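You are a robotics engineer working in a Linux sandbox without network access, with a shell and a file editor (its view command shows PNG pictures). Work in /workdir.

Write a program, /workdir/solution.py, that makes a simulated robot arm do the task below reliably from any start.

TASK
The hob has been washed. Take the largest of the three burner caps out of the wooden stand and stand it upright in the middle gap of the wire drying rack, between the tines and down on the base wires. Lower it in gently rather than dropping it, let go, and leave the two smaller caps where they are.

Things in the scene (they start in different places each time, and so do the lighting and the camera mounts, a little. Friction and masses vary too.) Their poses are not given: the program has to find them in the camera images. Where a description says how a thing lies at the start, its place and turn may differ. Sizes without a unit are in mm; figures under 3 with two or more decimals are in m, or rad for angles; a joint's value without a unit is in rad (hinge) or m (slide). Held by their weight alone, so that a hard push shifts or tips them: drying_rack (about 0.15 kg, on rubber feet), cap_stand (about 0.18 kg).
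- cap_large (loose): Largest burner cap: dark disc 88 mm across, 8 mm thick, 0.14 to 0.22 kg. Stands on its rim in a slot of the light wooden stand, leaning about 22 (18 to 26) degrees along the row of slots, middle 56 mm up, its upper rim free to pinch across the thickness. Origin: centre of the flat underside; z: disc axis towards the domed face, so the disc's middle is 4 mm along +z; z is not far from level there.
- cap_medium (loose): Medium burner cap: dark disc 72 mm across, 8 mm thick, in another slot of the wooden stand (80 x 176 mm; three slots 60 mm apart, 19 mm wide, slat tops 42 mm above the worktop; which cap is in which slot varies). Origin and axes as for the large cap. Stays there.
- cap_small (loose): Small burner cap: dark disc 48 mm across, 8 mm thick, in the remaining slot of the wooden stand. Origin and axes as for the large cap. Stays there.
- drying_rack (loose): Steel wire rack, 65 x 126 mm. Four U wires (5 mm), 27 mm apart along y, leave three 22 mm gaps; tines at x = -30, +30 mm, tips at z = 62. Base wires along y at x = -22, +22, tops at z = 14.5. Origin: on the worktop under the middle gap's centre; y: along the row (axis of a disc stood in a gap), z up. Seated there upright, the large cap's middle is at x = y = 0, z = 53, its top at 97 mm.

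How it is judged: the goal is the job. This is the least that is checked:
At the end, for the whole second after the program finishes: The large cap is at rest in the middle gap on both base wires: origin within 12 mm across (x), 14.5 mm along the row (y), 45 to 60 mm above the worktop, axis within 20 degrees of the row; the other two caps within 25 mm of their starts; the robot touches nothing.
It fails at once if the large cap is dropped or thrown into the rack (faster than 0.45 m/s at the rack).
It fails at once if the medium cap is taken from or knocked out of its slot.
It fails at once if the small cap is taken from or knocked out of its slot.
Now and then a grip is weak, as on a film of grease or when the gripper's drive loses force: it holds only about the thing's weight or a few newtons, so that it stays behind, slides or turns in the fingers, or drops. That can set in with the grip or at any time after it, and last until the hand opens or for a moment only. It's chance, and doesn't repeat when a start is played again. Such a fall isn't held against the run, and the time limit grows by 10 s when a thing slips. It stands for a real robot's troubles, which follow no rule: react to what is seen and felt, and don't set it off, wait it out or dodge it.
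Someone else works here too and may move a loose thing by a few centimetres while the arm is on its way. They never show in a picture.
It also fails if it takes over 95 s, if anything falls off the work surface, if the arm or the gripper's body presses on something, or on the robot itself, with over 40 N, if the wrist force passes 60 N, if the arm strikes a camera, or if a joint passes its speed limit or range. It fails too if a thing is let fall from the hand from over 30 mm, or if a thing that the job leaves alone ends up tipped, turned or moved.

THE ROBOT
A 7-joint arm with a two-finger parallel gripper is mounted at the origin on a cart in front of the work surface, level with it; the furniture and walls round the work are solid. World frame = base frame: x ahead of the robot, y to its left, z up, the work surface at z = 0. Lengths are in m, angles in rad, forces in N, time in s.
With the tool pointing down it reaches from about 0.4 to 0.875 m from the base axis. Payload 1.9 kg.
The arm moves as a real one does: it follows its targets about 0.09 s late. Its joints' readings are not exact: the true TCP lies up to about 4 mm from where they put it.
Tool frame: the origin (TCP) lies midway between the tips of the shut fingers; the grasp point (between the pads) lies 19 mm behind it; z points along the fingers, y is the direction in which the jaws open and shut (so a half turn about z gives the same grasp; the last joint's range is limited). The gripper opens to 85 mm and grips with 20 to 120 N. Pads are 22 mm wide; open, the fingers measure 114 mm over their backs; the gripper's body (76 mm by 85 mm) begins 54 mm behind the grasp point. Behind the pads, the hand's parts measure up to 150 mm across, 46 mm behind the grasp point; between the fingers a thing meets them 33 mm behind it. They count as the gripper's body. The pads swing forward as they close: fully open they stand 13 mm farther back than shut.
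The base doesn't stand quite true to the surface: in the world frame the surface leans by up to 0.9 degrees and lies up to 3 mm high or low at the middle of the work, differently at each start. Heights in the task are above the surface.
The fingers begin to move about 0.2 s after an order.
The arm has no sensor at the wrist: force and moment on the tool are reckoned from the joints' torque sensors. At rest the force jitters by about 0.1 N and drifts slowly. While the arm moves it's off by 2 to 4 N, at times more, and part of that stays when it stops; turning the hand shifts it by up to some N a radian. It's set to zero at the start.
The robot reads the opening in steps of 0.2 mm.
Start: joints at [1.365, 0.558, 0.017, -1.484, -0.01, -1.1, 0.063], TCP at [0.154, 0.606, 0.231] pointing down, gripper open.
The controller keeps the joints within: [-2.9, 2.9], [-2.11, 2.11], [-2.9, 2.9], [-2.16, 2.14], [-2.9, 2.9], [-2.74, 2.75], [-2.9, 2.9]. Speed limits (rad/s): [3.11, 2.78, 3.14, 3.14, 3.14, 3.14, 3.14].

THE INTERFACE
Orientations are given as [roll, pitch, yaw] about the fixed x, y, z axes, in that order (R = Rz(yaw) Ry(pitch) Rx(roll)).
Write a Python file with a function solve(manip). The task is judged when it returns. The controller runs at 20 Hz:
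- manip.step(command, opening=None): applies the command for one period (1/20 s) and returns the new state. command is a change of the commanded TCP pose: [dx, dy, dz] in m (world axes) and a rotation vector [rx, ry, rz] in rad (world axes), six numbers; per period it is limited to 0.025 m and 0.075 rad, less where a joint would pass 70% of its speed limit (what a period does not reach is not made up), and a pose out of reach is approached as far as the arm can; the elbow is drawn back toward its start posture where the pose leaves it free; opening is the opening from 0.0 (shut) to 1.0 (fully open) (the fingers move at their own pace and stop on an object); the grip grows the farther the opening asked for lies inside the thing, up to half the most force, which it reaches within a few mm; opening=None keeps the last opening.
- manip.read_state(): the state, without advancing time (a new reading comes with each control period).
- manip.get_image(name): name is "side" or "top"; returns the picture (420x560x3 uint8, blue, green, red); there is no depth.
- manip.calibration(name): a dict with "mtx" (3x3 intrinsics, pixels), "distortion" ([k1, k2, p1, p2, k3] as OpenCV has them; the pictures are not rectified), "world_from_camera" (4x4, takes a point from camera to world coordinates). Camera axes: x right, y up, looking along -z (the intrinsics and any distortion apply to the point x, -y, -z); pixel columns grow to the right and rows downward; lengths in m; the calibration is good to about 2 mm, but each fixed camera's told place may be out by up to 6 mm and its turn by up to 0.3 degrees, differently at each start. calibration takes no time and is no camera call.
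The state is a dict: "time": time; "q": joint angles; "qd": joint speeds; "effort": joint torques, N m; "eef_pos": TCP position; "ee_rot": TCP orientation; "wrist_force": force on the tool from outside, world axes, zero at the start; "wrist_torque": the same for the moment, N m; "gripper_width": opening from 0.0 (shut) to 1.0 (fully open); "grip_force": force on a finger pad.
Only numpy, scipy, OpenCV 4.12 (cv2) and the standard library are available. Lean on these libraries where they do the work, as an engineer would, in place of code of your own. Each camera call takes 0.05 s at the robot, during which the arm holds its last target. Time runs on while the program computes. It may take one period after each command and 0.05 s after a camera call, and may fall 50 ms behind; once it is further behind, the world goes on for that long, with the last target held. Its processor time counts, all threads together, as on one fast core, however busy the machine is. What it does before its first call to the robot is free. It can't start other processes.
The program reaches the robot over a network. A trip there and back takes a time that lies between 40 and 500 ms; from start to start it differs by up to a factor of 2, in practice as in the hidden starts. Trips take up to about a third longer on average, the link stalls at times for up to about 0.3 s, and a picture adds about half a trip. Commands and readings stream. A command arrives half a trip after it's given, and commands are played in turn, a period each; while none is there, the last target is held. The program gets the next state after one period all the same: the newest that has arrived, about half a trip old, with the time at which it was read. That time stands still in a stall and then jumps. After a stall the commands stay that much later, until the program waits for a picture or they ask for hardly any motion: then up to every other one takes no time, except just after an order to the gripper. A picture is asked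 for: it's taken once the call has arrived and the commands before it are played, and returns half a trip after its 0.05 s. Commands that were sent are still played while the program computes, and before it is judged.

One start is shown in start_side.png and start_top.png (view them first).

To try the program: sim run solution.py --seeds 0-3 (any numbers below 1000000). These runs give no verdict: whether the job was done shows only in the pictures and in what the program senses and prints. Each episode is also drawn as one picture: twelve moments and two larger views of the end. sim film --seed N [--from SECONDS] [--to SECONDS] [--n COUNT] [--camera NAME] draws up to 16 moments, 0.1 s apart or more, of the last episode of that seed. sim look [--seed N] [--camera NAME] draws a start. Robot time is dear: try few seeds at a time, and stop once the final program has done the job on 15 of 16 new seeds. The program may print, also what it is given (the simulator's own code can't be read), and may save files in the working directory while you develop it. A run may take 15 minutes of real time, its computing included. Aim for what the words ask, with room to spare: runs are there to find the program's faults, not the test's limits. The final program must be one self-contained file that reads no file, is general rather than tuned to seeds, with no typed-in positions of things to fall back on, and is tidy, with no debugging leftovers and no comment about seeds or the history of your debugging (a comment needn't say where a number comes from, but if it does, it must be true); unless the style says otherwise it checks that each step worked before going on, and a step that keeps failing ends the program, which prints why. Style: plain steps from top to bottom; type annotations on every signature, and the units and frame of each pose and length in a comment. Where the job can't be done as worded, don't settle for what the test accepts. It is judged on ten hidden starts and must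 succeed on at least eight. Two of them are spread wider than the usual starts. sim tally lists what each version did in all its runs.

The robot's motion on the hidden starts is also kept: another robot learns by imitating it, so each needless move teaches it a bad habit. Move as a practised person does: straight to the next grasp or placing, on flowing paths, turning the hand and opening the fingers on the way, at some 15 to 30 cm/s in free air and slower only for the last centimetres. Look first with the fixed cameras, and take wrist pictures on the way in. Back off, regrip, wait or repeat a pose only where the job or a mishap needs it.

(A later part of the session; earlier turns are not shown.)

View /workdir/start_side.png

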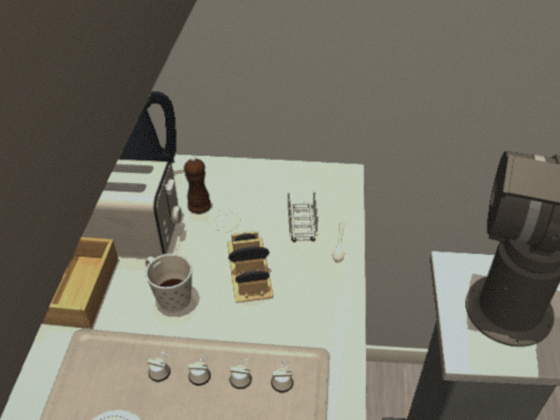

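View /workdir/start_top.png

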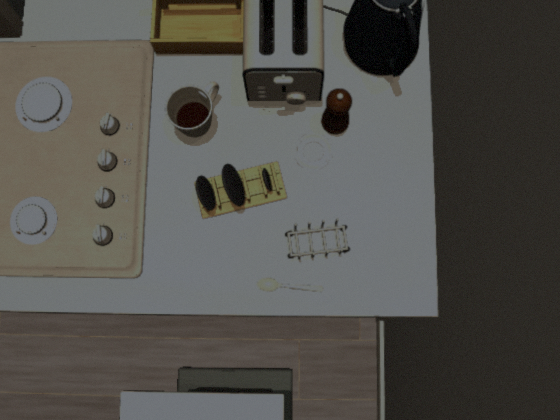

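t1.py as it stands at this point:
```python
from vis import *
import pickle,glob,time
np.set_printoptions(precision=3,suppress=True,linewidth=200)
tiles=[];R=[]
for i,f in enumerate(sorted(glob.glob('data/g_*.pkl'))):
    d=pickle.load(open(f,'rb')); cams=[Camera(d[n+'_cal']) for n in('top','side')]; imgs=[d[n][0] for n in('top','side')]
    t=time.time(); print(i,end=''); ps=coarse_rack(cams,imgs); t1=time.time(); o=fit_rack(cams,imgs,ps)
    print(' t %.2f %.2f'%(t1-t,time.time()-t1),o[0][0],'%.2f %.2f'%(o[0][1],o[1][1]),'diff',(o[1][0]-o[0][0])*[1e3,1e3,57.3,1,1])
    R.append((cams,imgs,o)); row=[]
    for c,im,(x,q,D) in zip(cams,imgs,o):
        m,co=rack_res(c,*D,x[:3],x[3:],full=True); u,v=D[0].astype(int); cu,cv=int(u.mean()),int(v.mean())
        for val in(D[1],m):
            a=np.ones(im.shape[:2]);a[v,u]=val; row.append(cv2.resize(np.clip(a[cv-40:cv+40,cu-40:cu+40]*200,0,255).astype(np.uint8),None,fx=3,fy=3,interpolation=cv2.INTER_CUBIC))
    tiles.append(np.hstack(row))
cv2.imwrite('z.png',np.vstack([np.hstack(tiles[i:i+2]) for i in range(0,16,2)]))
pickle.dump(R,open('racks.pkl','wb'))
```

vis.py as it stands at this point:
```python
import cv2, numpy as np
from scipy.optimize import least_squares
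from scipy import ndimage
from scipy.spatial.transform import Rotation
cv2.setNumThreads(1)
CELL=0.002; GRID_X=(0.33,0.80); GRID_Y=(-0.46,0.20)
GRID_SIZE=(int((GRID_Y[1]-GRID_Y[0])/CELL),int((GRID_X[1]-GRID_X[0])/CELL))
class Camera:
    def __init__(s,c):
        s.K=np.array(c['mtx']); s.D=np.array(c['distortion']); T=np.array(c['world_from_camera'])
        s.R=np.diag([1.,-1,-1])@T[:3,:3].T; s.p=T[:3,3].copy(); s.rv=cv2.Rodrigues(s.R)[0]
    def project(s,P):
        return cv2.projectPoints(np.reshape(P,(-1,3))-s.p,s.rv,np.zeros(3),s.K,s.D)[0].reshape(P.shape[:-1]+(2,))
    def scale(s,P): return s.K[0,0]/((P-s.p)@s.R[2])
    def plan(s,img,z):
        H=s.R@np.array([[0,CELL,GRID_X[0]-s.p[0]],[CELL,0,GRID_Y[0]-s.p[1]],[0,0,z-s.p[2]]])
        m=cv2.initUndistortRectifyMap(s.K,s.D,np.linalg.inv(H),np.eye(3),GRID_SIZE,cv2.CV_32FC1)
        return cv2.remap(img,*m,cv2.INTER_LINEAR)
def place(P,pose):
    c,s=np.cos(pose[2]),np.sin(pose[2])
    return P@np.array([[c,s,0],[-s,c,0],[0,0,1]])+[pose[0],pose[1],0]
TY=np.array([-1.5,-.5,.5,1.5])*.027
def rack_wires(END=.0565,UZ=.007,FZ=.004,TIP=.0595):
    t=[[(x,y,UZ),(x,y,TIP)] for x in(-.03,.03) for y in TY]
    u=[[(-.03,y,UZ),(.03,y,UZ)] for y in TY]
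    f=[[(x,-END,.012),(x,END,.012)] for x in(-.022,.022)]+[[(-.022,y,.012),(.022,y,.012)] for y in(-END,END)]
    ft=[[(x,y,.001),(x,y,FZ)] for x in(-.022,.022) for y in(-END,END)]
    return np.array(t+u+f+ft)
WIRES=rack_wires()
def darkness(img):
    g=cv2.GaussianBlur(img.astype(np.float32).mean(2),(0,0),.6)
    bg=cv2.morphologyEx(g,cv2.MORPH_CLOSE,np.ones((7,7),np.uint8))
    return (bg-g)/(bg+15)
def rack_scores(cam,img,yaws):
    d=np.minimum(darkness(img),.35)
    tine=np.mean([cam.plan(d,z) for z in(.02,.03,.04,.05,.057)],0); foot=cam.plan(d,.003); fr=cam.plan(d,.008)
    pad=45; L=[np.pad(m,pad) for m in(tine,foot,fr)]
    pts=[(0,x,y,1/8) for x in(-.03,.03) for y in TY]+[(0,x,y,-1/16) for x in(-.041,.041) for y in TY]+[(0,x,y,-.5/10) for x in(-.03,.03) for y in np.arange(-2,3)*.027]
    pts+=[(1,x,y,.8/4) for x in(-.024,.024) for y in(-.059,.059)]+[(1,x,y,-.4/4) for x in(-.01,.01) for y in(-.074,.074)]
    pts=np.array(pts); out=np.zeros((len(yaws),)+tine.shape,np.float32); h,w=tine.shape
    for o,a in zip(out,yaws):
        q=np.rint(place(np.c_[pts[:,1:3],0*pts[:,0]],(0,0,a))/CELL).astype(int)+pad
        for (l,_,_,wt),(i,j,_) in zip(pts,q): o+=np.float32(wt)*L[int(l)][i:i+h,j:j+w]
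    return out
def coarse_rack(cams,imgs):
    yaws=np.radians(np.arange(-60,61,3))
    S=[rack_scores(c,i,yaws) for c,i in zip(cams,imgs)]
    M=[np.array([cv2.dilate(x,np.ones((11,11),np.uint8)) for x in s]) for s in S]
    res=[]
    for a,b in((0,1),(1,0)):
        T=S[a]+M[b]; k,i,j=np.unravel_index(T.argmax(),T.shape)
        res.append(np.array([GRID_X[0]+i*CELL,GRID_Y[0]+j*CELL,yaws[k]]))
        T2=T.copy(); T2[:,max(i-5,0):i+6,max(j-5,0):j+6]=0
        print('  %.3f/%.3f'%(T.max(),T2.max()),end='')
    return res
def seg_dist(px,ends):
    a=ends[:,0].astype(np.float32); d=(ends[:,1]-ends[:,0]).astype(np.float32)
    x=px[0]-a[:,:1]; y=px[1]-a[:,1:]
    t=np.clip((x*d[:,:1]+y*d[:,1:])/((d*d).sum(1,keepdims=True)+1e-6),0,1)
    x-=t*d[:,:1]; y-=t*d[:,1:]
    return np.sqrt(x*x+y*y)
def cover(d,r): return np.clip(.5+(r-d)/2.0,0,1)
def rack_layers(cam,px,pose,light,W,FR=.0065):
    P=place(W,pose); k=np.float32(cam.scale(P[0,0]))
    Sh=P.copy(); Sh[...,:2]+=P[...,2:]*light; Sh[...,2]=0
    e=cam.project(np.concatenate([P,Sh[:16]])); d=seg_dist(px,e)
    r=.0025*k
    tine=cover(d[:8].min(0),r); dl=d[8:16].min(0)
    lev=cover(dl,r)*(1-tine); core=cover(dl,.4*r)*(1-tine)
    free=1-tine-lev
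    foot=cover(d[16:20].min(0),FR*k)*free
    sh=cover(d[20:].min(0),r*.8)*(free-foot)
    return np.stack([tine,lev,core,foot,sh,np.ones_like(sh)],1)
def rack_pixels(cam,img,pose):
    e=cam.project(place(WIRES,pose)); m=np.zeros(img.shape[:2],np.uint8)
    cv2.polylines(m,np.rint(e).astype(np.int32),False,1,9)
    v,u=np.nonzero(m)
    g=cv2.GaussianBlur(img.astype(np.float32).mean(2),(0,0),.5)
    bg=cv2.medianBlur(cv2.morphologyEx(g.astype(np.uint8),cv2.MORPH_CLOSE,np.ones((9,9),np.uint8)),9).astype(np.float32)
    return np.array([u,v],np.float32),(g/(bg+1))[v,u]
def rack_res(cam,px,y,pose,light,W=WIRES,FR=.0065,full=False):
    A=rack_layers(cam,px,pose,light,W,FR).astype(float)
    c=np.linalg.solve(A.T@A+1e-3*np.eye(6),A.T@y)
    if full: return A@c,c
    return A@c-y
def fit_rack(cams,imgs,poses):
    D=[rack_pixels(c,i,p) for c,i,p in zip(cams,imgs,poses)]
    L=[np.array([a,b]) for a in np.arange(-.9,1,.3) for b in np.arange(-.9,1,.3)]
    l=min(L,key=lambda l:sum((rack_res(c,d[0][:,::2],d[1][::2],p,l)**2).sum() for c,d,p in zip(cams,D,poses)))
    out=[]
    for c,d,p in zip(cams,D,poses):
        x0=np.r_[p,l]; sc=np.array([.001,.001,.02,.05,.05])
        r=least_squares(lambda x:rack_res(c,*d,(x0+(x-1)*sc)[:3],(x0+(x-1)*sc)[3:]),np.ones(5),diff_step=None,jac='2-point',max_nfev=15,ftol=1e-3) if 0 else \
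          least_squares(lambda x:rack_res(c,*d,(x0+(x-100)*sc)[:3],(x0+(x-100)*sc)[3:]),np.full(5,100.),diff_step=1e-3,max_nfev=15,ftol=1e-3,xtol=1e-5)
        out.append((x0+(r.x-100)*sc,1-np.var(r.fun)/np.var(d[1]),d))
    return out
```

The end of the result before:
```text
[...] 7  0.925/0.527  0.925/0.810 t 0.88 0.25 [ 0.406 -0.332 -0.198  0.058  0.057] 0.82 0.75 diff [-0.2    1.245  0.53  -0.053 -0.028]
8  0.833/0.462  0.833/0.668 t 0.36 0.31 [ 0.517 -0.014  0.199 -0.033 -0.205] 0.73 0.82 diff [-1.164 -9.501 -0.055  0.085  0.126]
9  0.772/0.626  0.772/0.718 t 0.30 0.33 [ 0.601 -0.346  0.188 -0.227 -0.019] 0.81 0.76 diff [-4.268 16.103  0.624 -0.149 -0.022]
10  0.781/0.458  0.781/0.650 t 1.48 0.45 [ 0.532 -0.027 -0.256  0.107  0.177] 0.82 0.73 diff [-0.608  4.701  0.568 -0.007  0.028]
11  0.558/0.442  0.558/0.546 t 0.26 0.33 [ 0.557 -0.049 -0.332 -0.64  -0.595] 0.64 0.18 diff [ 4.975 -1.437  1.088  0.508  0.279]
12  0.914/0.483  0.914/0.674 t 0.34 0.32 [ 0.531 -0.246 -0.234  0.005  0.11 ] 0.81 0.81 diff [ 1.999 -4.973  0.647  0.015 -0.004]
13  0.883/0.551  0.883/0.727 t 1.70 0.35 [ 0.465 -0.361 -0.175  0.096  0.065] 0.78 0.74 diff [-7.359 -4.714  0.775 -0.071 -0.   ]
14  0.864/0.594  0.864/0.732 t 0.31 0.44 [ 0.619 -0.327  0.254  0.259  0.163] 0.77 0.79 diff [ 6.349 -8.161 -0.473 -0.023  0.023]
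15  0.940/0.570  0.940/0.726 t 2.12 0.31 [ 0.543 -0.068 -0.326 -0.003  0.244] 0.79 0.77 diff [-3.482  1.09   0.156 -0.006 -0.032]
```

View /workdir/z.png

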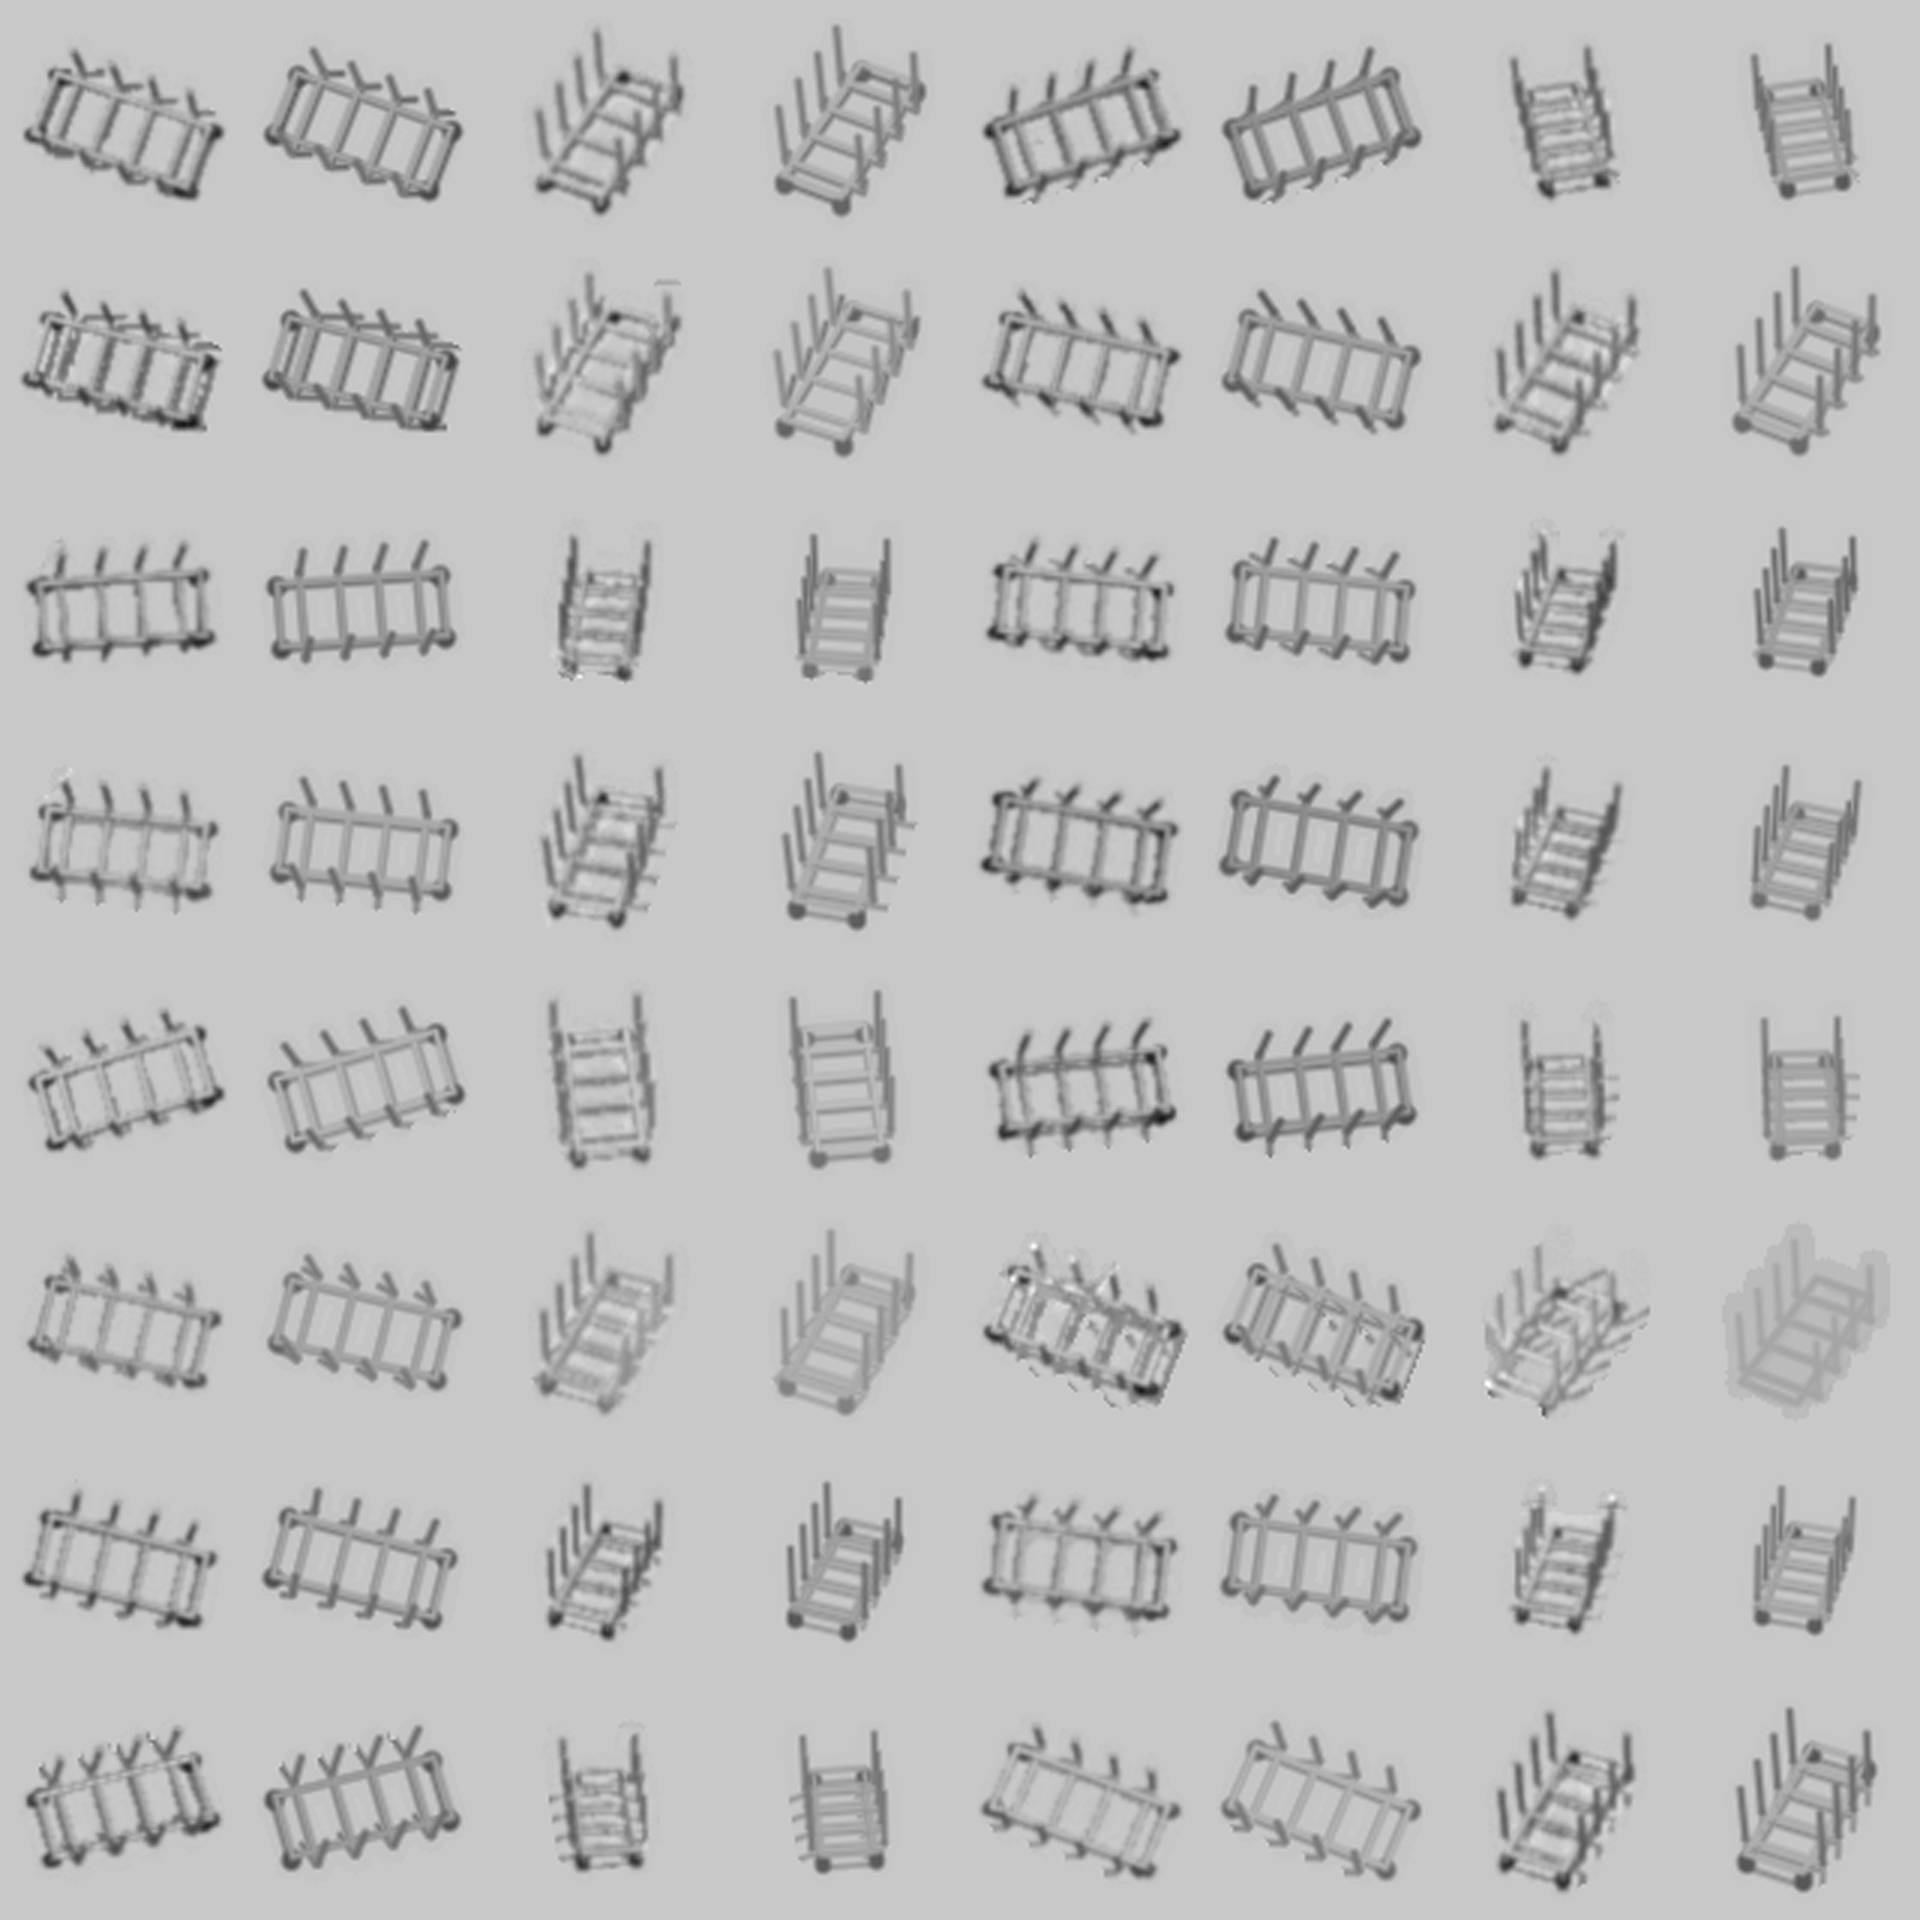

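```bash
cd /workdir; cat > t2.py <<'E'
from vis import *
import pickle
np.set_printoptions(precision=2,suppress=True,linewidth=200)
R=pickle.load(open('racks.pkl','rb'))
for k in (0,1):
  G=[]
  for i,(cams,imgs,o) in enumerate(R):
    if i in(11,) or i%2: continue
    x0=np.r_[o[k][0],.0565,.007,.004,.0595,.0065]; sc=np.array([.001,.001,.02,.05,.05]+[.001]*5)
    def f(x):
        p=x0+(x-100)*sc
        return rack_res(cams[k],*o[k][2],p[:3],p[3:5],rack_wires(*p[5:9]),p[9])
    r=least_squares(f,np.full(10,100.),diff_step=1e-3,max_nfev=25); p=x0+(r.x-100)*sc
    G.append(p[5:]*1e3); print(k,i,r.x[:3]-100,p[5:]*1e3,1-r.fun.var()/o[k][2][1].var())
  print(np.median(G,0))
E
OMP_NUM_THREADS=1 python3 t2.py
cat >> vis.py <<'E'

def woodness(img):
    f=cv2.GaussianBlur(img.astype(np.float32),(0,0),.7)+8
    return np.log(f[...,2]/f[...,0])
def coarse_stand(cam,img):
    w=cam.plan(woodness(img),.015); g=cam.plan(img[...,2].astype(np.float32),.015)
    w-=np.median(w); 
    m=(np.clip(w/.25,0,1)*np.clip(g/np.median(g)*2.5,0,1)).astype(np.float32)
    best=(-9,)
    u=(np.arange(121)-60)*CELL; X,Y=np.meshgrid(u,u,indexing='ij')
    for a in np.radians(np.arange(-60,61,4)):
        x=np.abs(X*np.cos(a)+Y*np.sin(a)); y=np.abs(-X*np.sin(a)+Y*np.cos(a))
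        ins=(x<.04)&(y<.088); ring=(x<.052)&(y<.1)&~ins
        s=cv2.filter2D(m,-1,(ins/ins.sum()-ring/ring.sum()).astype(np.float32))
        _,v,_,(j,i)=cv2.minMaxLoc(s)
        if v>best[0]: best=(v,np.array([GRID_X[0]+i*CELL,GRID_Y[0]+j*CELL,a]))
    return best
def cap_frame(yaw,lean):
    # columns: across, axis, up the disc
    return Rotation.from_euler('xz',[-lean,yaw]).as_matrix()
ANG=np.linspace(0,2*np.pi,72,endpoint=False)
def outline(cam,c,F,R=.044,h=.003):
    rad=np.outer(np.cos(ANG),F[:,0])+np.outer(np.sin(ANG),F[:,2])
    v=c-cam.p; v/=np.linalg.norm(v)
    side=np.tanh((rad@v)*-8)*np.sign(F[:,1]@v)
    P=c+R*rad+h*np.outer(side,F[:,1])
    return P
def normals(px):
    t=np.roll(px,-1,0)-np.roll(px,1,0); n=np.c_[t[:,1],-t[:,0]]/np.linalg.norm(t,axis=1,keepdims=True)
    return n*np.sign(((px-px.mean(0))*n).sum())
def samp(im,px): return ndimage.map_coordinates(im,[px[...,1],px[...,0]],order=1,mode='nearest')
def coarse_cap(cam,img,st):
    red=np.log(cv2.GaussianBlur(img[...,2].astype(np.float32),(0,0),.7)+15)
    best=(-9,)
    for lean in np.radians([22,-22]):
      F=cap_frame(st[2],lean)
      for slot in(-.06,0,.06):
        c=place(np.array([0,slot+np.sign(lean)*.011,.056]),st)
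        px=cam.project(outline(cam,c,F)); n=normals(px)
        off=np.mgrid[-6:6.1,-6:6.1].reshape(2,-1).T[:,None]
        s=(samp(red,px+off+1.5*n)-samp(red,px+off-1.5*n)); s=np.minimum(s,.5).mean(1)
        k=s.argmax()
        if s[k]>best[0]: best=(s[k],c,lean,off[k,0],slot)
    s,c,lean,off,slot=best
    c=c+cam.R[:2].T@off/cam.scale(c); c=cam.p+(c-cam.p)*(.056-cam.p[2])/(c-cam.p)[2]
    return s,np.r_[c,st[2],lean],slot
def edges(red,px,n,reach):
    s=np.arange(-reach-1.5,reach+1.6,.25)
    pr=samp(red,px[:,None]+s[:,None]*n[:,None])
    g=pr[:,6:]-pr[:,:-6]; g=g/(np.minimum(pr[:,:-6],pr[:,6:])+30)**.3; sm=s[3:-3]
    g=np.maximum(g,0); k=g.argmax(1); w=g**3*(np.abs(sm-sm[k][:,None])<1.3)
    d=(w*sm).sum(1)/(w.sum(1)+1e-9)
    ok=(g.max(1)>3.5)&(k>0)&(k<len(sm)-1)
    return px+d[:,None]*n,ok
def fit_cap(cams,imgs,x0,R=.044,h=.003):
    x=x0.copy(); reds=[i[...,2].astype(np.float32) for i in imgs]
    for reach in(4,2.5,2):
        obs=[]
        for k,(c,red) in enumerate(zip(cams,reds)):
            P=outline(c,x[:3],cap_frame(*x[3:5]),R,h); px=c.project(P); n=normals(px); e,ok=edges(red,px,n,reach)
            ok&=P[:,2]>(.03 if k==0 else .06); obs.append((c,e,n,ok))
        def f(x):
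            F=cap_frame(*x[3:5])
            return np.concatenate([((c.project(outline(c,x[:3],F,R,h))-e)*n).sum(1)[ok]/.4 for c,e,n,ok in obs]+[(x-x0)[2:]/[.001,.04,.05]])
        r=least_squares(f,x,loss='soft_l1',x_scale=[.001]*3+[.02]*2,max_nfev=8); x=r.x
    return x,r.fun,obs
E
cat > t3.py <<'E'
from vis import *
import pickle,time
np.set_printoptions(precision=3,suppress=True,linewidth=200)
R=pickle.load(open('racks.pkl','rb')); tiles=[];out=[]
for i,(cams,imgs,o) in enumerate(R):
    t=time.time(); v,st=coarse_stand(cams[0],imgs[0]); s,x,slot=coarse_cap(cams[0],imgs[0],st)
    cams[1].p[:2]-=(o[1][0]-o[0][0])[:2]
    xt,_,_=fit_cap(cams[:1],imgs[:1],x)
    x,res,obs=fit_cap(cams,imgs,xt)
    print(i,'%.2f %.2f %.2f'%(time.time()-t,v,s),st,slot,x[:3],np.degrees(x[3:]),(xt-x)*[1e3,1e3,1e3,57,57],'%.2f'%np.median(np.abs(res)*.4),len(res))
    row=[]
    for im,(c,e,n,ok) in zip(imgs,obs):
        px=c.project(outline(c,x[:3],cap_frame(*x[3:]))); m=px.mean(0).astype(int)-34
        a=cv2.resize(cv2.convertScaleAbs(im[m[1]:m[1]+68,m[0]:m[0]+68],alpha=1.5),None,fx=4,fy=4,interpolation=cv2.INTER_CUBIC)
        cv2.polylines(a,[np.rint((px-m+.5)*4-.5).astype(np.int32)],True,(0,255,0),1)
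        for p in e[ok]: cv2.circle(a,tuple(np.rint((p-m+.5)*4-.5).astype(int)),1,(0,0,255),-1)
        row.append(a)
    tiles.append(np.hstack(row))
tiles+=[tiles[0]*0]*2
cv2.imwrite('z.png',np.vstack([np.hstack(tiles[i:i+3]) for i in range(0,18,3)]))
E
OMP_NUM_THREADS=1 python3 t3.py
```

View /workdir/z.png

```text
0 0 [0.51 0.31 0.02] [55.77  8.41 -1.47 49.68  6.72] 0.8621496128428552
0 2 [ 0.65  0.55 -0.04] [55.53  6.85  0.74 49.87  6.76] 0.7831244277324484
0 4 [ 0.41 -0.07 -0.  ] [54.99 13.03  0.87 48.9   6.8 ] 0.8843075208099584
0 6 [ 0.59  0.17 -0.05] [55.23 10.21  0.9  47.64  7.11] 0.8719663561838078
0 8 [ 0.09  0.22 -0.1 ] [55.17  9.14  0.95 45.5   6.9 ] 0.8768226788640507
0 10 [ 0.1  -0.18  0.16] [55.07  8.43  0.98 50.19  7.09] 0.8890595477611347
0 12 [ 0.43 -0.28  0.03] [55.14  7.96  0.38 43.09  6.88] 0.8982244261456201
0 14 [ 0.3  -0.23 -0.05] [55.21 11.17  1.84 50.36  6.63] 0.8404980714251656
[55.19  8.78  0.88 49.29  6.84]
1 0 [ 0.09  0.26 -0.17] [54.7   8.64  0.63 55.02  6.2 ] 0.892255855801394
1 2 [ 0.13  0.35 -0.21] [54.58  7.59  2.09 54.75  6.34] 0.7896406422508928
1 4 [ 0.02  0.11 -0.03] [54.59  7.54  4.54 56.64  6.11] 0.8271883468522578
1 6 [ 0.04  0.13 -0.15] [54.85  9.51  0.37 55.38  6.09] 0.8392263472523863
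1 8 [-0.2   0.95  0.05] [54.99 10.9   2.05 55.87  6.7 ] 0.8619204098855768
1 10 [ 0.03  0.44 -0.15] [54.44  8.63  2.46 57.18  6.5 ] 0.7731636358766767
1 12 [ 0.01  0.18 -0.13] [55.27  8.81  3.35 56.37  5.74] 0.850194123526784
1 14 [-0.21  0.7  -0.03] [53.9   7.8   3.31 56.43  6.21] 0.8325504159601609
[54.64  8.63  2.28 56.12  6.2 ]
0 0.73 0.73 0.50 [ 0.576 -0.24   0.349] 0 [ 0.576 -0.232  0.047] [18.199 18.307] [-3.075 -0.327  9.132  0.407  0.718] 0.13 78
1 0.73 0.59 0.47 [0.448 0.    0.279] -0.06 [ 0.466 -0.047  0.051] [19.87 19.99] [-0.237  0.433  3.953 -0.53  -1.236] 0.20 83
2 0.57 0.67 0.49 [ 0.52 -0.19  0.07] 0 [ 0.523 -0.182  0.046] [ 4.468 18.649] [-1.602  0.619  8.521 -0.116 -1.078] 0.19 77
3 0.55 0.70 0.50 [ 0.506 -0.306 -0.209] 0 [ 0.511 -0.298  0.052] [-12.932  19.43 ] [-0.682  0.546  3.247 -0.437 -0.467] 0.32 82
4 0.61 0.58 0.46 [ 0.578 -0.1   -0.419] -0.06 [ 0.56  -0.144  0.049] [-25.411  18.766] [-2.945 -0.453  6.533  2.266  1.135] 0.33 78
5 0.64 0.62 0.40 [ 0.576 -0.134 -0.489] 0.06 [ 0.615 -0.072  0.053] [-27.738  18.423] [ 0.053  0.08   1.686 -0.494 -0.983] 0.27 84
6 0.64 0.71 0.47 [ 0.57  -0.336 -0.209] 0 [ 0.575 -0.329  0.052] [-11.564  20.79 ] [-0.125  0.709  3.604 -0.394 -0.841] 0.17 83
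7 0.65 0.59 0.49 [ 0.516 -0.066 -0.279] -0.06 [ 0.503 -0.114  0.053] [-15.991  18.438] [-0.966 -0.075  2.981  0.311 -0.059] 0.17 85
8 0.69 0.67 0.49 [ 0.458 -0.332 -0.279] 0.06 [ 0.481 -0.267  0.053] [-14.995  19.75 ] [-0.272  0.185  1.86   0.177 -0.107] 0.24 86
9 0.72 0.62 0.48 [ 0.512 -0.016  0.279] -0.06 [ 0.53  -0.063  0.054] [20.429 20.373] [ 0.341  0.597  1.36  -0.839 -1.071] 0.16 87
10 0.59 0.73 0.42 [ 0.54  -0.238  0.628] 0.06 [ 0.503 -0.181  0.051] [35.018 19.289] [-0.86   0.08   4.138 -0.069 -0.251] 0.19 83
11 0.81 0.62 0.50 [ 0.428 -0.252 -0.489] 0 [ 0.435 -0.249  0.045] [-31.277  25.936] [-1.099  5.618  9.058  4.941 -7.675] 0.33 70
12 0.74 0.57 0.50 [ 0.458 -0.07  -0.209] 0 [ 0.462 -0.057  0.048] [-9.899 21.209] [-0.528  0.895  6.897 -0.918 -2.955] 0.29 78
13 0.75 0.59 0.45 [ 0.552 -0.114 -0.349] 0 [ 0.558 -0.105  0.05 ] [-19.749  19.737] [-1.116 -0.148  5.531 -0.049 -0.69 ] 0.15 83
14 0.91 0.63 0.49 [ 0.542 -0.052  0.279] -0.06 [ 0.558 -0.095  0.057] [16.823 26.553] [ 0.112 -0.807 -1.336  1.975  2.241] 0.44 93
15 0.68 0.77 0.38 [ 0.604 -0.324  0.349] 0 [ 0.604 -0.315  0.048] [14.88  19.618] [-1.679  0.001  7.506  1.029  0.884] 0.34 77
```

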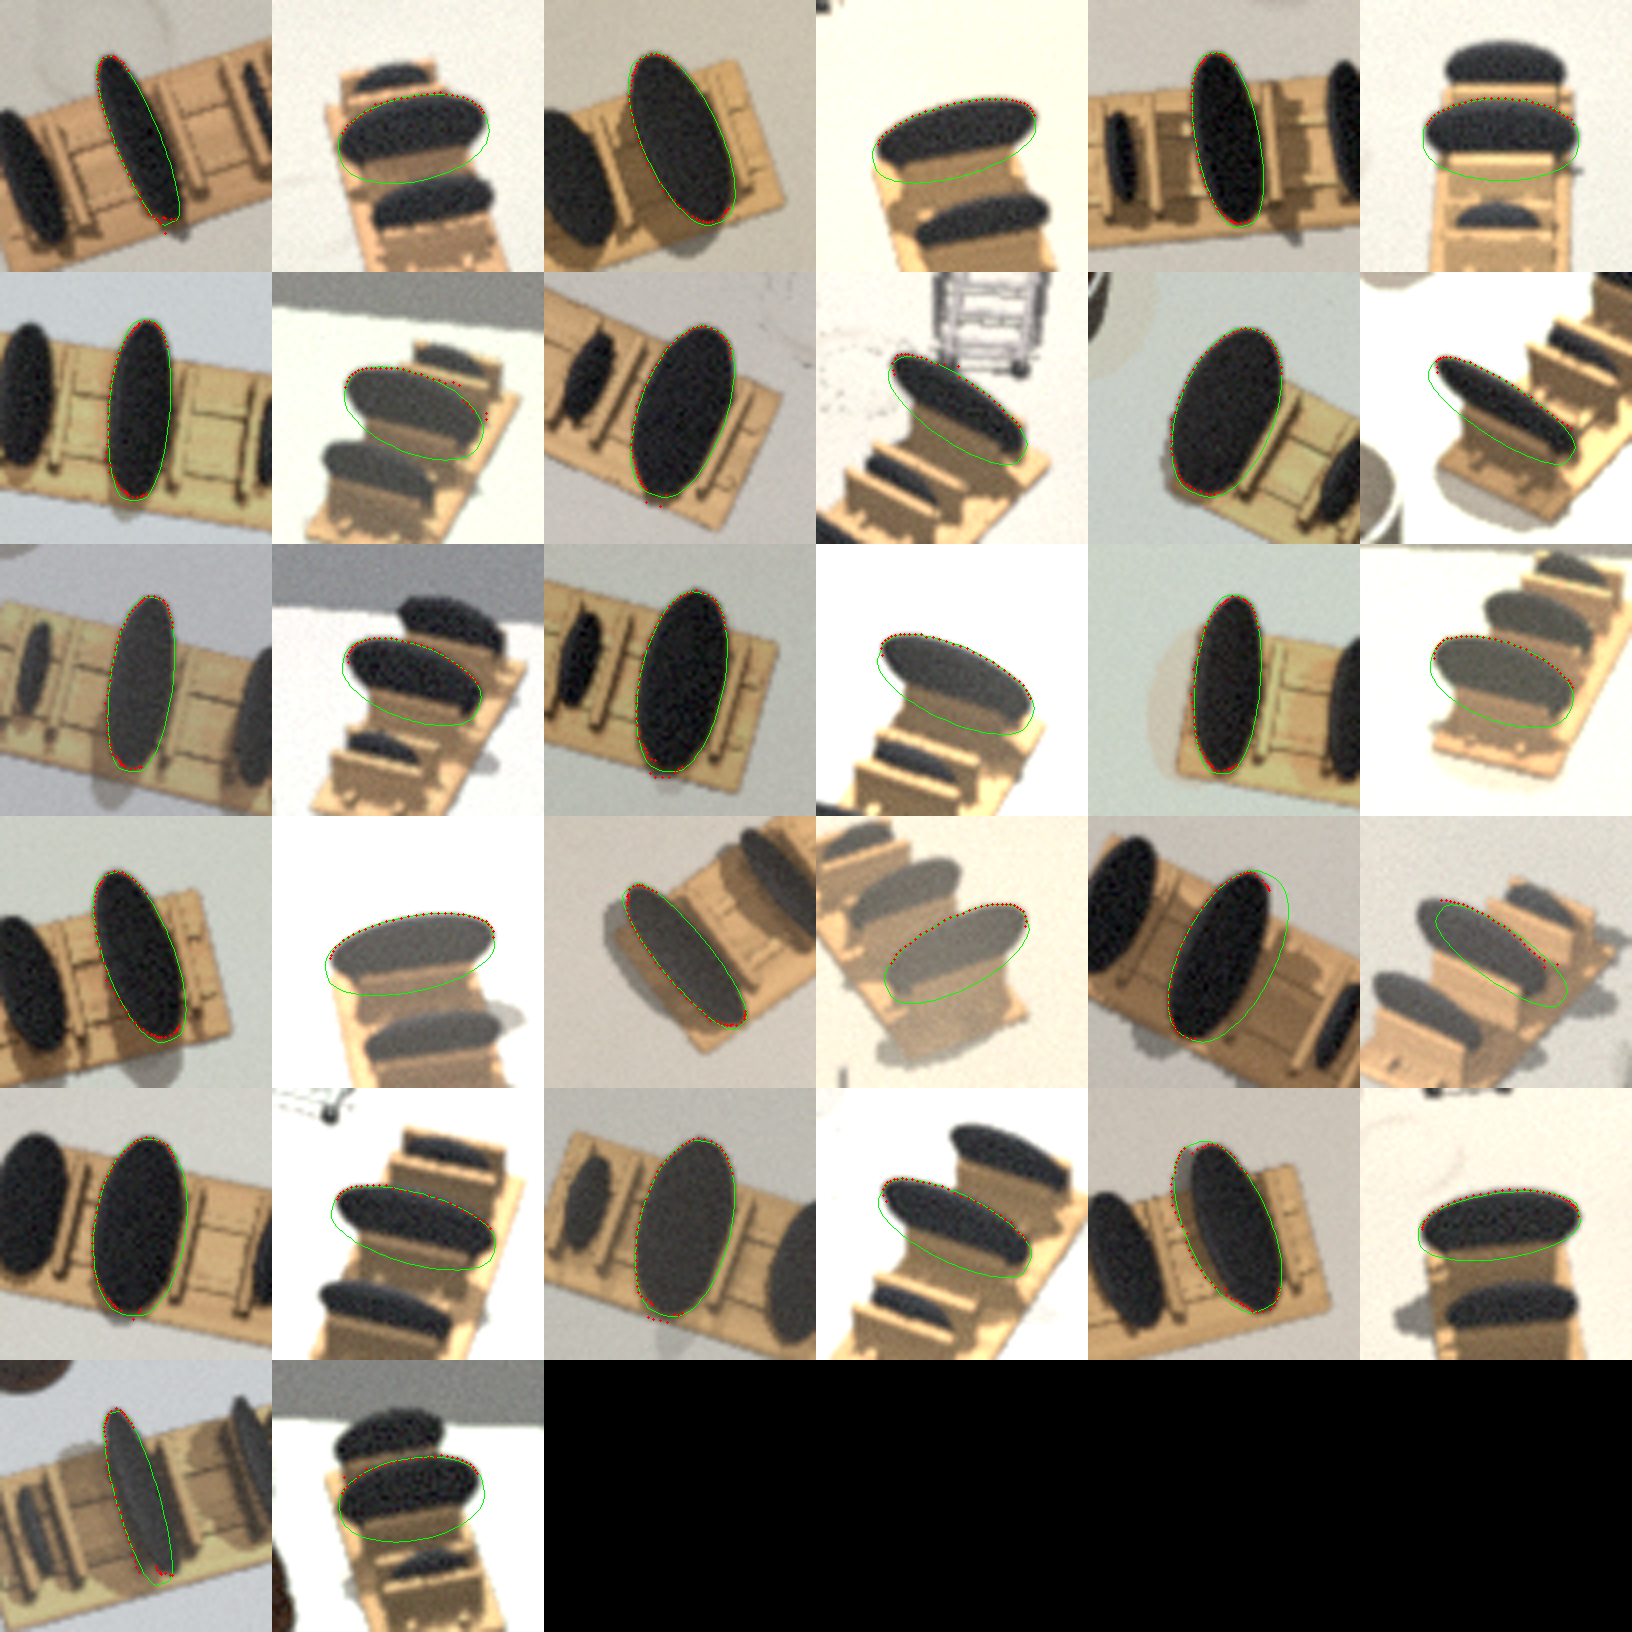

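```bash
cd /workdir; python3 - <<'E'
s=open('vis.py').read()
s=s.replace("END=.0565,UZ=.007,FZ=.004,TIP=.0595","END=.055,UZ=.0085,FZ=.002,TIP=.055")
a=s.index("def edges("); b=s.index("def fit_cap")
s=s[:a]+'''def edges(red,px,n,reach):
    s=np.arange(-reach-1,reach+2.1,.25)
    pr=samp(red,px[:,None]+s[:,None]*n[:,None])
    lev=np.median(pr[:,:4]); step=14+.1*lev
    k=(pr>lev+step).argmax(1); ok=(k>1)&(k<len(s)-6)&(pr[:,0]<lev+step)
    i=np.arange(len(k)); hi=pr[i,np.minimum(k+6,len(s)-1)]
    half=np.maximum((hi+lev)/2,lev+.7*step); k=np.maximum((pr>half[:,None]).argmax(1),1)
    d=s[k]-.25*(pr[i,k]-half)/np.maximum(pr[i,k]-pr[i,k-1],1e-3)
    return px+d[:,None]*n,ok&(hi>lev+step)
'''+s[b:]
s=s.replace("R=.044,h=.003","R=.0435,h=.0025")
open('vis.py','w').write(s)
E
OMP_NUM_THREADS=1 python3 t1.py >/dev/null; OMP_NUM_THREADS=1 python3 t3.py
cat > ex_main.py <<'E'
import pickle,time
def solve(manip):
    log={'cal':{n:manip.calibration(n) for n in('top','side')},'pics':[],'st':[]}
    cams=[Camera(log['cal'][n]) for n in('top','side')]
    st=manip.read_state(); C={'p':np.array(st['eef_pos']),'R':Rotation.from_euler('xyz',st['ee_rot'])}
    def look(tag):
        im=[manip.get_image(n) for n in('top','side')]; s=manip.read_state(); log['pics'].append((tag,im,s,C['p'].copy()))
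        print(tag,round(s['time'],2),np.round((s['eef_pos']-C['p'])*1e3,1),np.round(s['wrist_force'],1),round(s['gripper_width']*85,1),round(s['grip_force'],1)); return im
    def step(p,R,o=None):
        s=manip.step(np.r_[p-C['p'],(R*C['R'].inv()).as_rotvec()],o); C['p']=p;C['R']=R; log['st'].append((s,p,o)); return s
    def go(ctrl,R,T,o=None):
        P=np.array([C['p']]+ctrl); R0=C['R']; rv=(R*R0.inv()).as_rotvec()
        for t in np.linspace(0,1,int(T*20)+1)[1:]:
            u=t*t*(3-2*t); Q=P
            while len(Q)>1: Q=Q[:-1]*(1-u)+Q[1:]*u
            step(Q[0],Rotation.from_rotvec(rv*u)*R0,o)
    def wait(n,o=None):
        for _ in range(n): step(C['p'],C['R'],o)
    imgs=look('start')
    o=fit_rack(cams,imgs,coarse_rack(cams,imgs)); rack=o[0][0][:3]
    v,stp=coarse_stand(cams[0],imgs[0]); s,x,slot=coarse_cap(cams[0],imgs[0],stp)
    d=(o[1][0]-o[0][0])[:2]; cams[1].p[:2]-=d
    x,_,_=fit_cap(cams[:1],imgs[:1],x); x,res,obs=fit_cap(cams,imgs,x)
    log['fit']=(o[0][0],o[1][0],stp,x)
    off=np.r_[d*.4,0]; F=cap_frame(*x[3:]); c=x[:3]+off; up=F[:,2]
    R=Rotation.from_matrix(F*[1,-1,-1]); g=c+up*.007
    print(rack,x,d)
    go([np.array([.5,.45,.25]),g+up*.2],R,3.5,.5); look('far')
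    go([g+up*.11],R,.8); look('mid')
    go([g+up*.055],R,.8); look('near')
    go([g],R,1.); look('open')
    wait(24,0.); look('shut')
    go([g+up*.06],R,1.); look('lift')
    R2=Rotation.from_matrix(cap_frame(rack[2],0)*[1,-1,-1]); seat=np.r_[rack[:2],.053+.007]+off
    go([g+up*.11,seat+[0,0,.12],seat+[0,0,.1]],R2,2.); look('high')
    go([seat+[0,0,.06]],R2,.6); look('hover')
    go([seat+[0,0,.012]],R2,1.5); wait(8); f0=manip.read_state()['wrist_force']
    for i in range(80):
        s=step(C['p']-[0,0,.0003],R2)
        if s['wrist_force'][2]-f0[2]>6: break
    print('touch',(s['eef_pos']-seat)*1e3); wait(4); look('down')
    wait(16,.4); go([seat+[0,0,.12]],R2,1.); look('up')
    pickle.dump(log,open('data/e_%d.pkl'%time.time_ns(),'wb'))
E
cat vis.py ex_main.py > ex.py; sim run ex.py --seeds 0-2; ls pics
```

```text
0 0.75 0.73 0.50 [ 0.576 -0.24   0.349] 0 [ 0.577 -0.232  0.047] [19.019 19.495] [-2.248  0.431  8.469  0.206 -0.182] 0.15 79
1 0.71 0.59 0.49 [0.448 0.    0.279] -0.06 [ 0.466 -0.047  0.052] [19.112 20.657] [-0.315  0.203  2.746 -0.343 -0.875] 0.17 84
2 0.83 0.67 0.50 [ 0.52 -0.19  0.07] 0 [ 0.523 -0.183  0.046] [ 4.186 18.097] [-1.784  0.721  9.187 -0.385 -1.358] 0.21 77
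3 0.89 0.70 0.50 [ 0.506 -0.306 -0.209] 0 [ 0.511 -0.298  0.052] [-13.097  19.348] [-0.78   0.407  3.413 -0.125 -0.239] 0.26 83
4 0.56 0.58 0.50 [ 0.578 -0.1   -0.419] -0.06 [ 0.56  -0.144  0.05 ] [-25.566  19.254] [-1.666 -0.15   5.426  1.167  0.131] 0.27 80
5 0.47 0.62 0.46 [ 0.576 -0.134 -0.489] 0.06 [ 0.615 -0.072  0.054] [-28.162  19.113] [ 0.004  0.165  1.63  -0.651 -1.084] 0.24 83
6 0.46 0.71 0.49 [ 0.57  -0.336 -0.209] 0 [ 0.575 -0.329  0.053] [-11.966  21.495] [-0.069  0.527  3.023 -0.531 -0.713] 0.20 86
7 0.44 0.59 0.50 [ 0.516 -0.066 -0.279] -0.06 [ 0.503 -0.115  0.053] [-15.884  18.878] [-0.517 -0.023  2.142  0.371 -0.251] 0.17 86
8 0.54 0.67 0.50 [ 0.458 -0.332 -0.279] 0.06 [ 0.481 -0.267  0.054] [-15.26   19.675] [ 0.009  0.244  1.419 -0.217 -0.716] 0.19 87
9 0.81 0.62 0.50 [ 0.512 -0.016  0.279] -0.06 [ 0.53  -0.063  0.055] [19.562 20.029] [ 0.417  0.515  0.15  -0.877 -0.911] 0.17 87
10 0.86 0.73 0.44 [ 0.54  -0.238  0.628] 0.06 [ 0.503 -0.181  0.053] [34.722 20.286] [-0.557  0.015  2.319  0.086 -0.16 ] 0.12 86
11 0.72 0.62 0.50 [ 0.428 -0.252 -0.489] 0 [ 0.437 -0.245  0.042] [-28.453  17.025] [-3.217  1.169 12.803  1.683  0.483] 0.51 68
12 0.69 0.57 0.50 [ 0.458 -0.07  -0.209] 0 [ 0.463 -0.057  0.049] [-9.703 21.103] [-0.55   0.497  6.061 -1.147 -2.259] 0.27 80
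13 0.72 0.59 0.48 [ 0.552 -0.114 -0.349] 0 [ 0.558 -0.106  0.051] [-19.427  21.278] [-0.779 -0.064  4.404 -0.071 -0.713] 0.14 83
14 0.73 0.63 0.50 [ 0.542 -0.052  0.279] -0.06 [ 0.559 -0.098  0.051] [15.268 21.077] [-1.183  0.018  4.574 -0.072 -0.549] 0.18 83
15 0.61 0.77 0.36 [ 0.604 -0.324  0.349] 0 [ 0.604 -0.315  0.049] [15.762 21.356] [-1.32   0.361  6.026  0.374  0.114] 0.37 81
seed 0: ran (32.22 s, 1.24 s of it while the program computed)
  peaks (forces smoothed over 0.04 s; joint_speed as a share of its limit): {'wrist_N': 46.02, 'joint_speed': 0.18}
  printed:
    start 0.83 [ 0.  0. -0.] [ 0.  -0.1  0.1] 85.0 0.0
      0.900/0.605  0.900/0.675[ 0.56754919 -0.00751587 -0.3483004 ] [ 0.57680363 -0.23225058  0.0472526   0.32926792  0.3396904 ] [-0.00845364  0.00478984]
    far 6.57 [-0.2 -0.4  0.9] [ 3.1 -2.8 -0.9] 42.5 0.0
    mid 8.42 [-0.1 -0.  -0. ] [ 3.9 -2.3  0.2] 42.5 0.0
    near 10.16 [-0.3  0.   0.2] [ 3.1 -3.8  0.5] 42.5 0.0
    open 12.15 [-0.8  0.3  0.1] [ 4.  -3.  -0.3] 42.5 0.0
    shut 14.39 [0.9 0.4 1.1] [ 2.4 -2.3 -1.7] 7.7 59.8
    lift 16.38 [0.3 0.4 1.4] [ 3.4 -2.3 -2.9] 7.7 59.6
    high 19.38 [1.7 0.6 1.9] [ 3.6 -6.8 -2.4] 7.7 59.7
    hover 20.98 [-0.3  0.3 -0.1] [ 4.2 -7.  -1.4] 7.7 59.6
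    touch [ 0.49171152  0.20201389 -5.74013425]
    down 27.93 [ 1.2 -0.   3.9] [-6.9 -3.8 44.3] 7.7 66.6
    up 30.78 [0.2 0.4 1.4] [ 4.4 -6.4 -0.5] 34.1 0.0
seed 1: ran (33.27 s, 0.87 s of it while the program computed)
  peaks (forces smoothed over 0.04 s; joint_speed as a share of its limit): {'wrist_N': 28.67, 'joint_speed': 0.32}
  printed:
    start 1.02 [-0.  0.  0.] [-0.1  0.1 -0.1] 85.0 0.0
      0.940/0.652  0.940/0.719[ 0.59413366 -0.24286659  0.30582662] [ 0.46559584 -0.0468589   0.0523588   0.33250495  0.3580093 ] [ 0.00318861 -0.00897301]
    far 6.61 [0.1 0.  0.9] [-3.8  1.7  0.9] 42.5 0.0
    mid 8.62 [-0.  -0.2  0.5] [-3.2  0.4  2.1] 42.5 0.0
    near 10.59 [-0.1 -0.1  0.5] [-4.6  1.   1.1] 42.5 0.0
    open 12.76 [-0.3  0.2  0.4] [-3.1  0.6  1.8] 42.5 0.0
    shut 15.14 [0.2 0.5 0.9] [-4.5  1.7  1.6] 7.7 58.6
    lift 17.32 [0.2 0.4 1. ] [-4.   1.4 -1. ] 7.7 58.3
    high 20.45 [0.1 0.5 0.7] [-3.9 -0.6 -1.6] 7.7 58.3
    hover 22.23 [-0.4  0.5 -0.5] [-2.3  0.1 -0.6] 7.7 58.3
    touch [ 0.92853658  0.2277271  -2.75333633]
    down 28.82 [2.2 0.1 3.6] [-3.3  4.7 28.6] 7.7 63.0
    up 31.8 [0.3 0.2 1.8] [-3.9 -0.4 -1. ] 34.1 0.0
seed 2: stopped at 25.70 s: the force at the wrist passed 60 N (25.7 s, 1.49 s of it while the program computed)
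  peaks (forces smoothed over 0.04 s; joint_speed as a share of its limit): {'wrist_N': 62.43, 'joint_speed': 0.16}; upsets: ['drying_rack was moved 19 mm at 10.5 s']
  printed:
    start 1.1 [ 0. -0.  0.] [ 0.  -0.   0.1] 85.0 0.0
      0.800/0.574  0.800/0.690[ 0.57387169 -0.00561923 -0.29205577] [ 0.52328167 -0.18275774  0.04580989  0.07118892  0.30980316] [0.00073905 0.00730401]
    far 7.38 [-0.1 -0.3  0.9] [-2.  -1.   0.5] 42.5 0.0
    mid 9.58 [0.3 0.5 0.8] [-1.2 -1.8  0.5] 42.5 0.0
    near 11.72 [-0.2  0.1  0.3] [-1.  -2.   0.7] 42.5 0.0
    open 14.03 [0.1 0.  0.8] [-1.9 -1.   1.2] 42.5 0.0
    shut 16.55 [0.1 0.1 0.8] [-0.  -5.9 16.1] 7.7 58.7
    lift 18.97 [0.  0.4 1.3] [-1.2  0.2 -1.1] 7.7 58.1
    high 22.32 [0.2 0.3 0.6] [-1.  -1.3 -1.2] 7.7 58.0
    hover 24.23 [-0.3  0.2 -0.2] [-2.3 -1.  -0. ] 7.7 58.0
seed 0 drawn, picture: /workdir/pics/film_19_0.png
seed 1 drawn, picture: /workdir/pics/film_19_1.png
seed 2 drawn, picture: /workdir/pics/film_19_2.png
3 run
film_19_0.png
film_19_1.png
film_19_2.png
look_1.png
look_2.png
```

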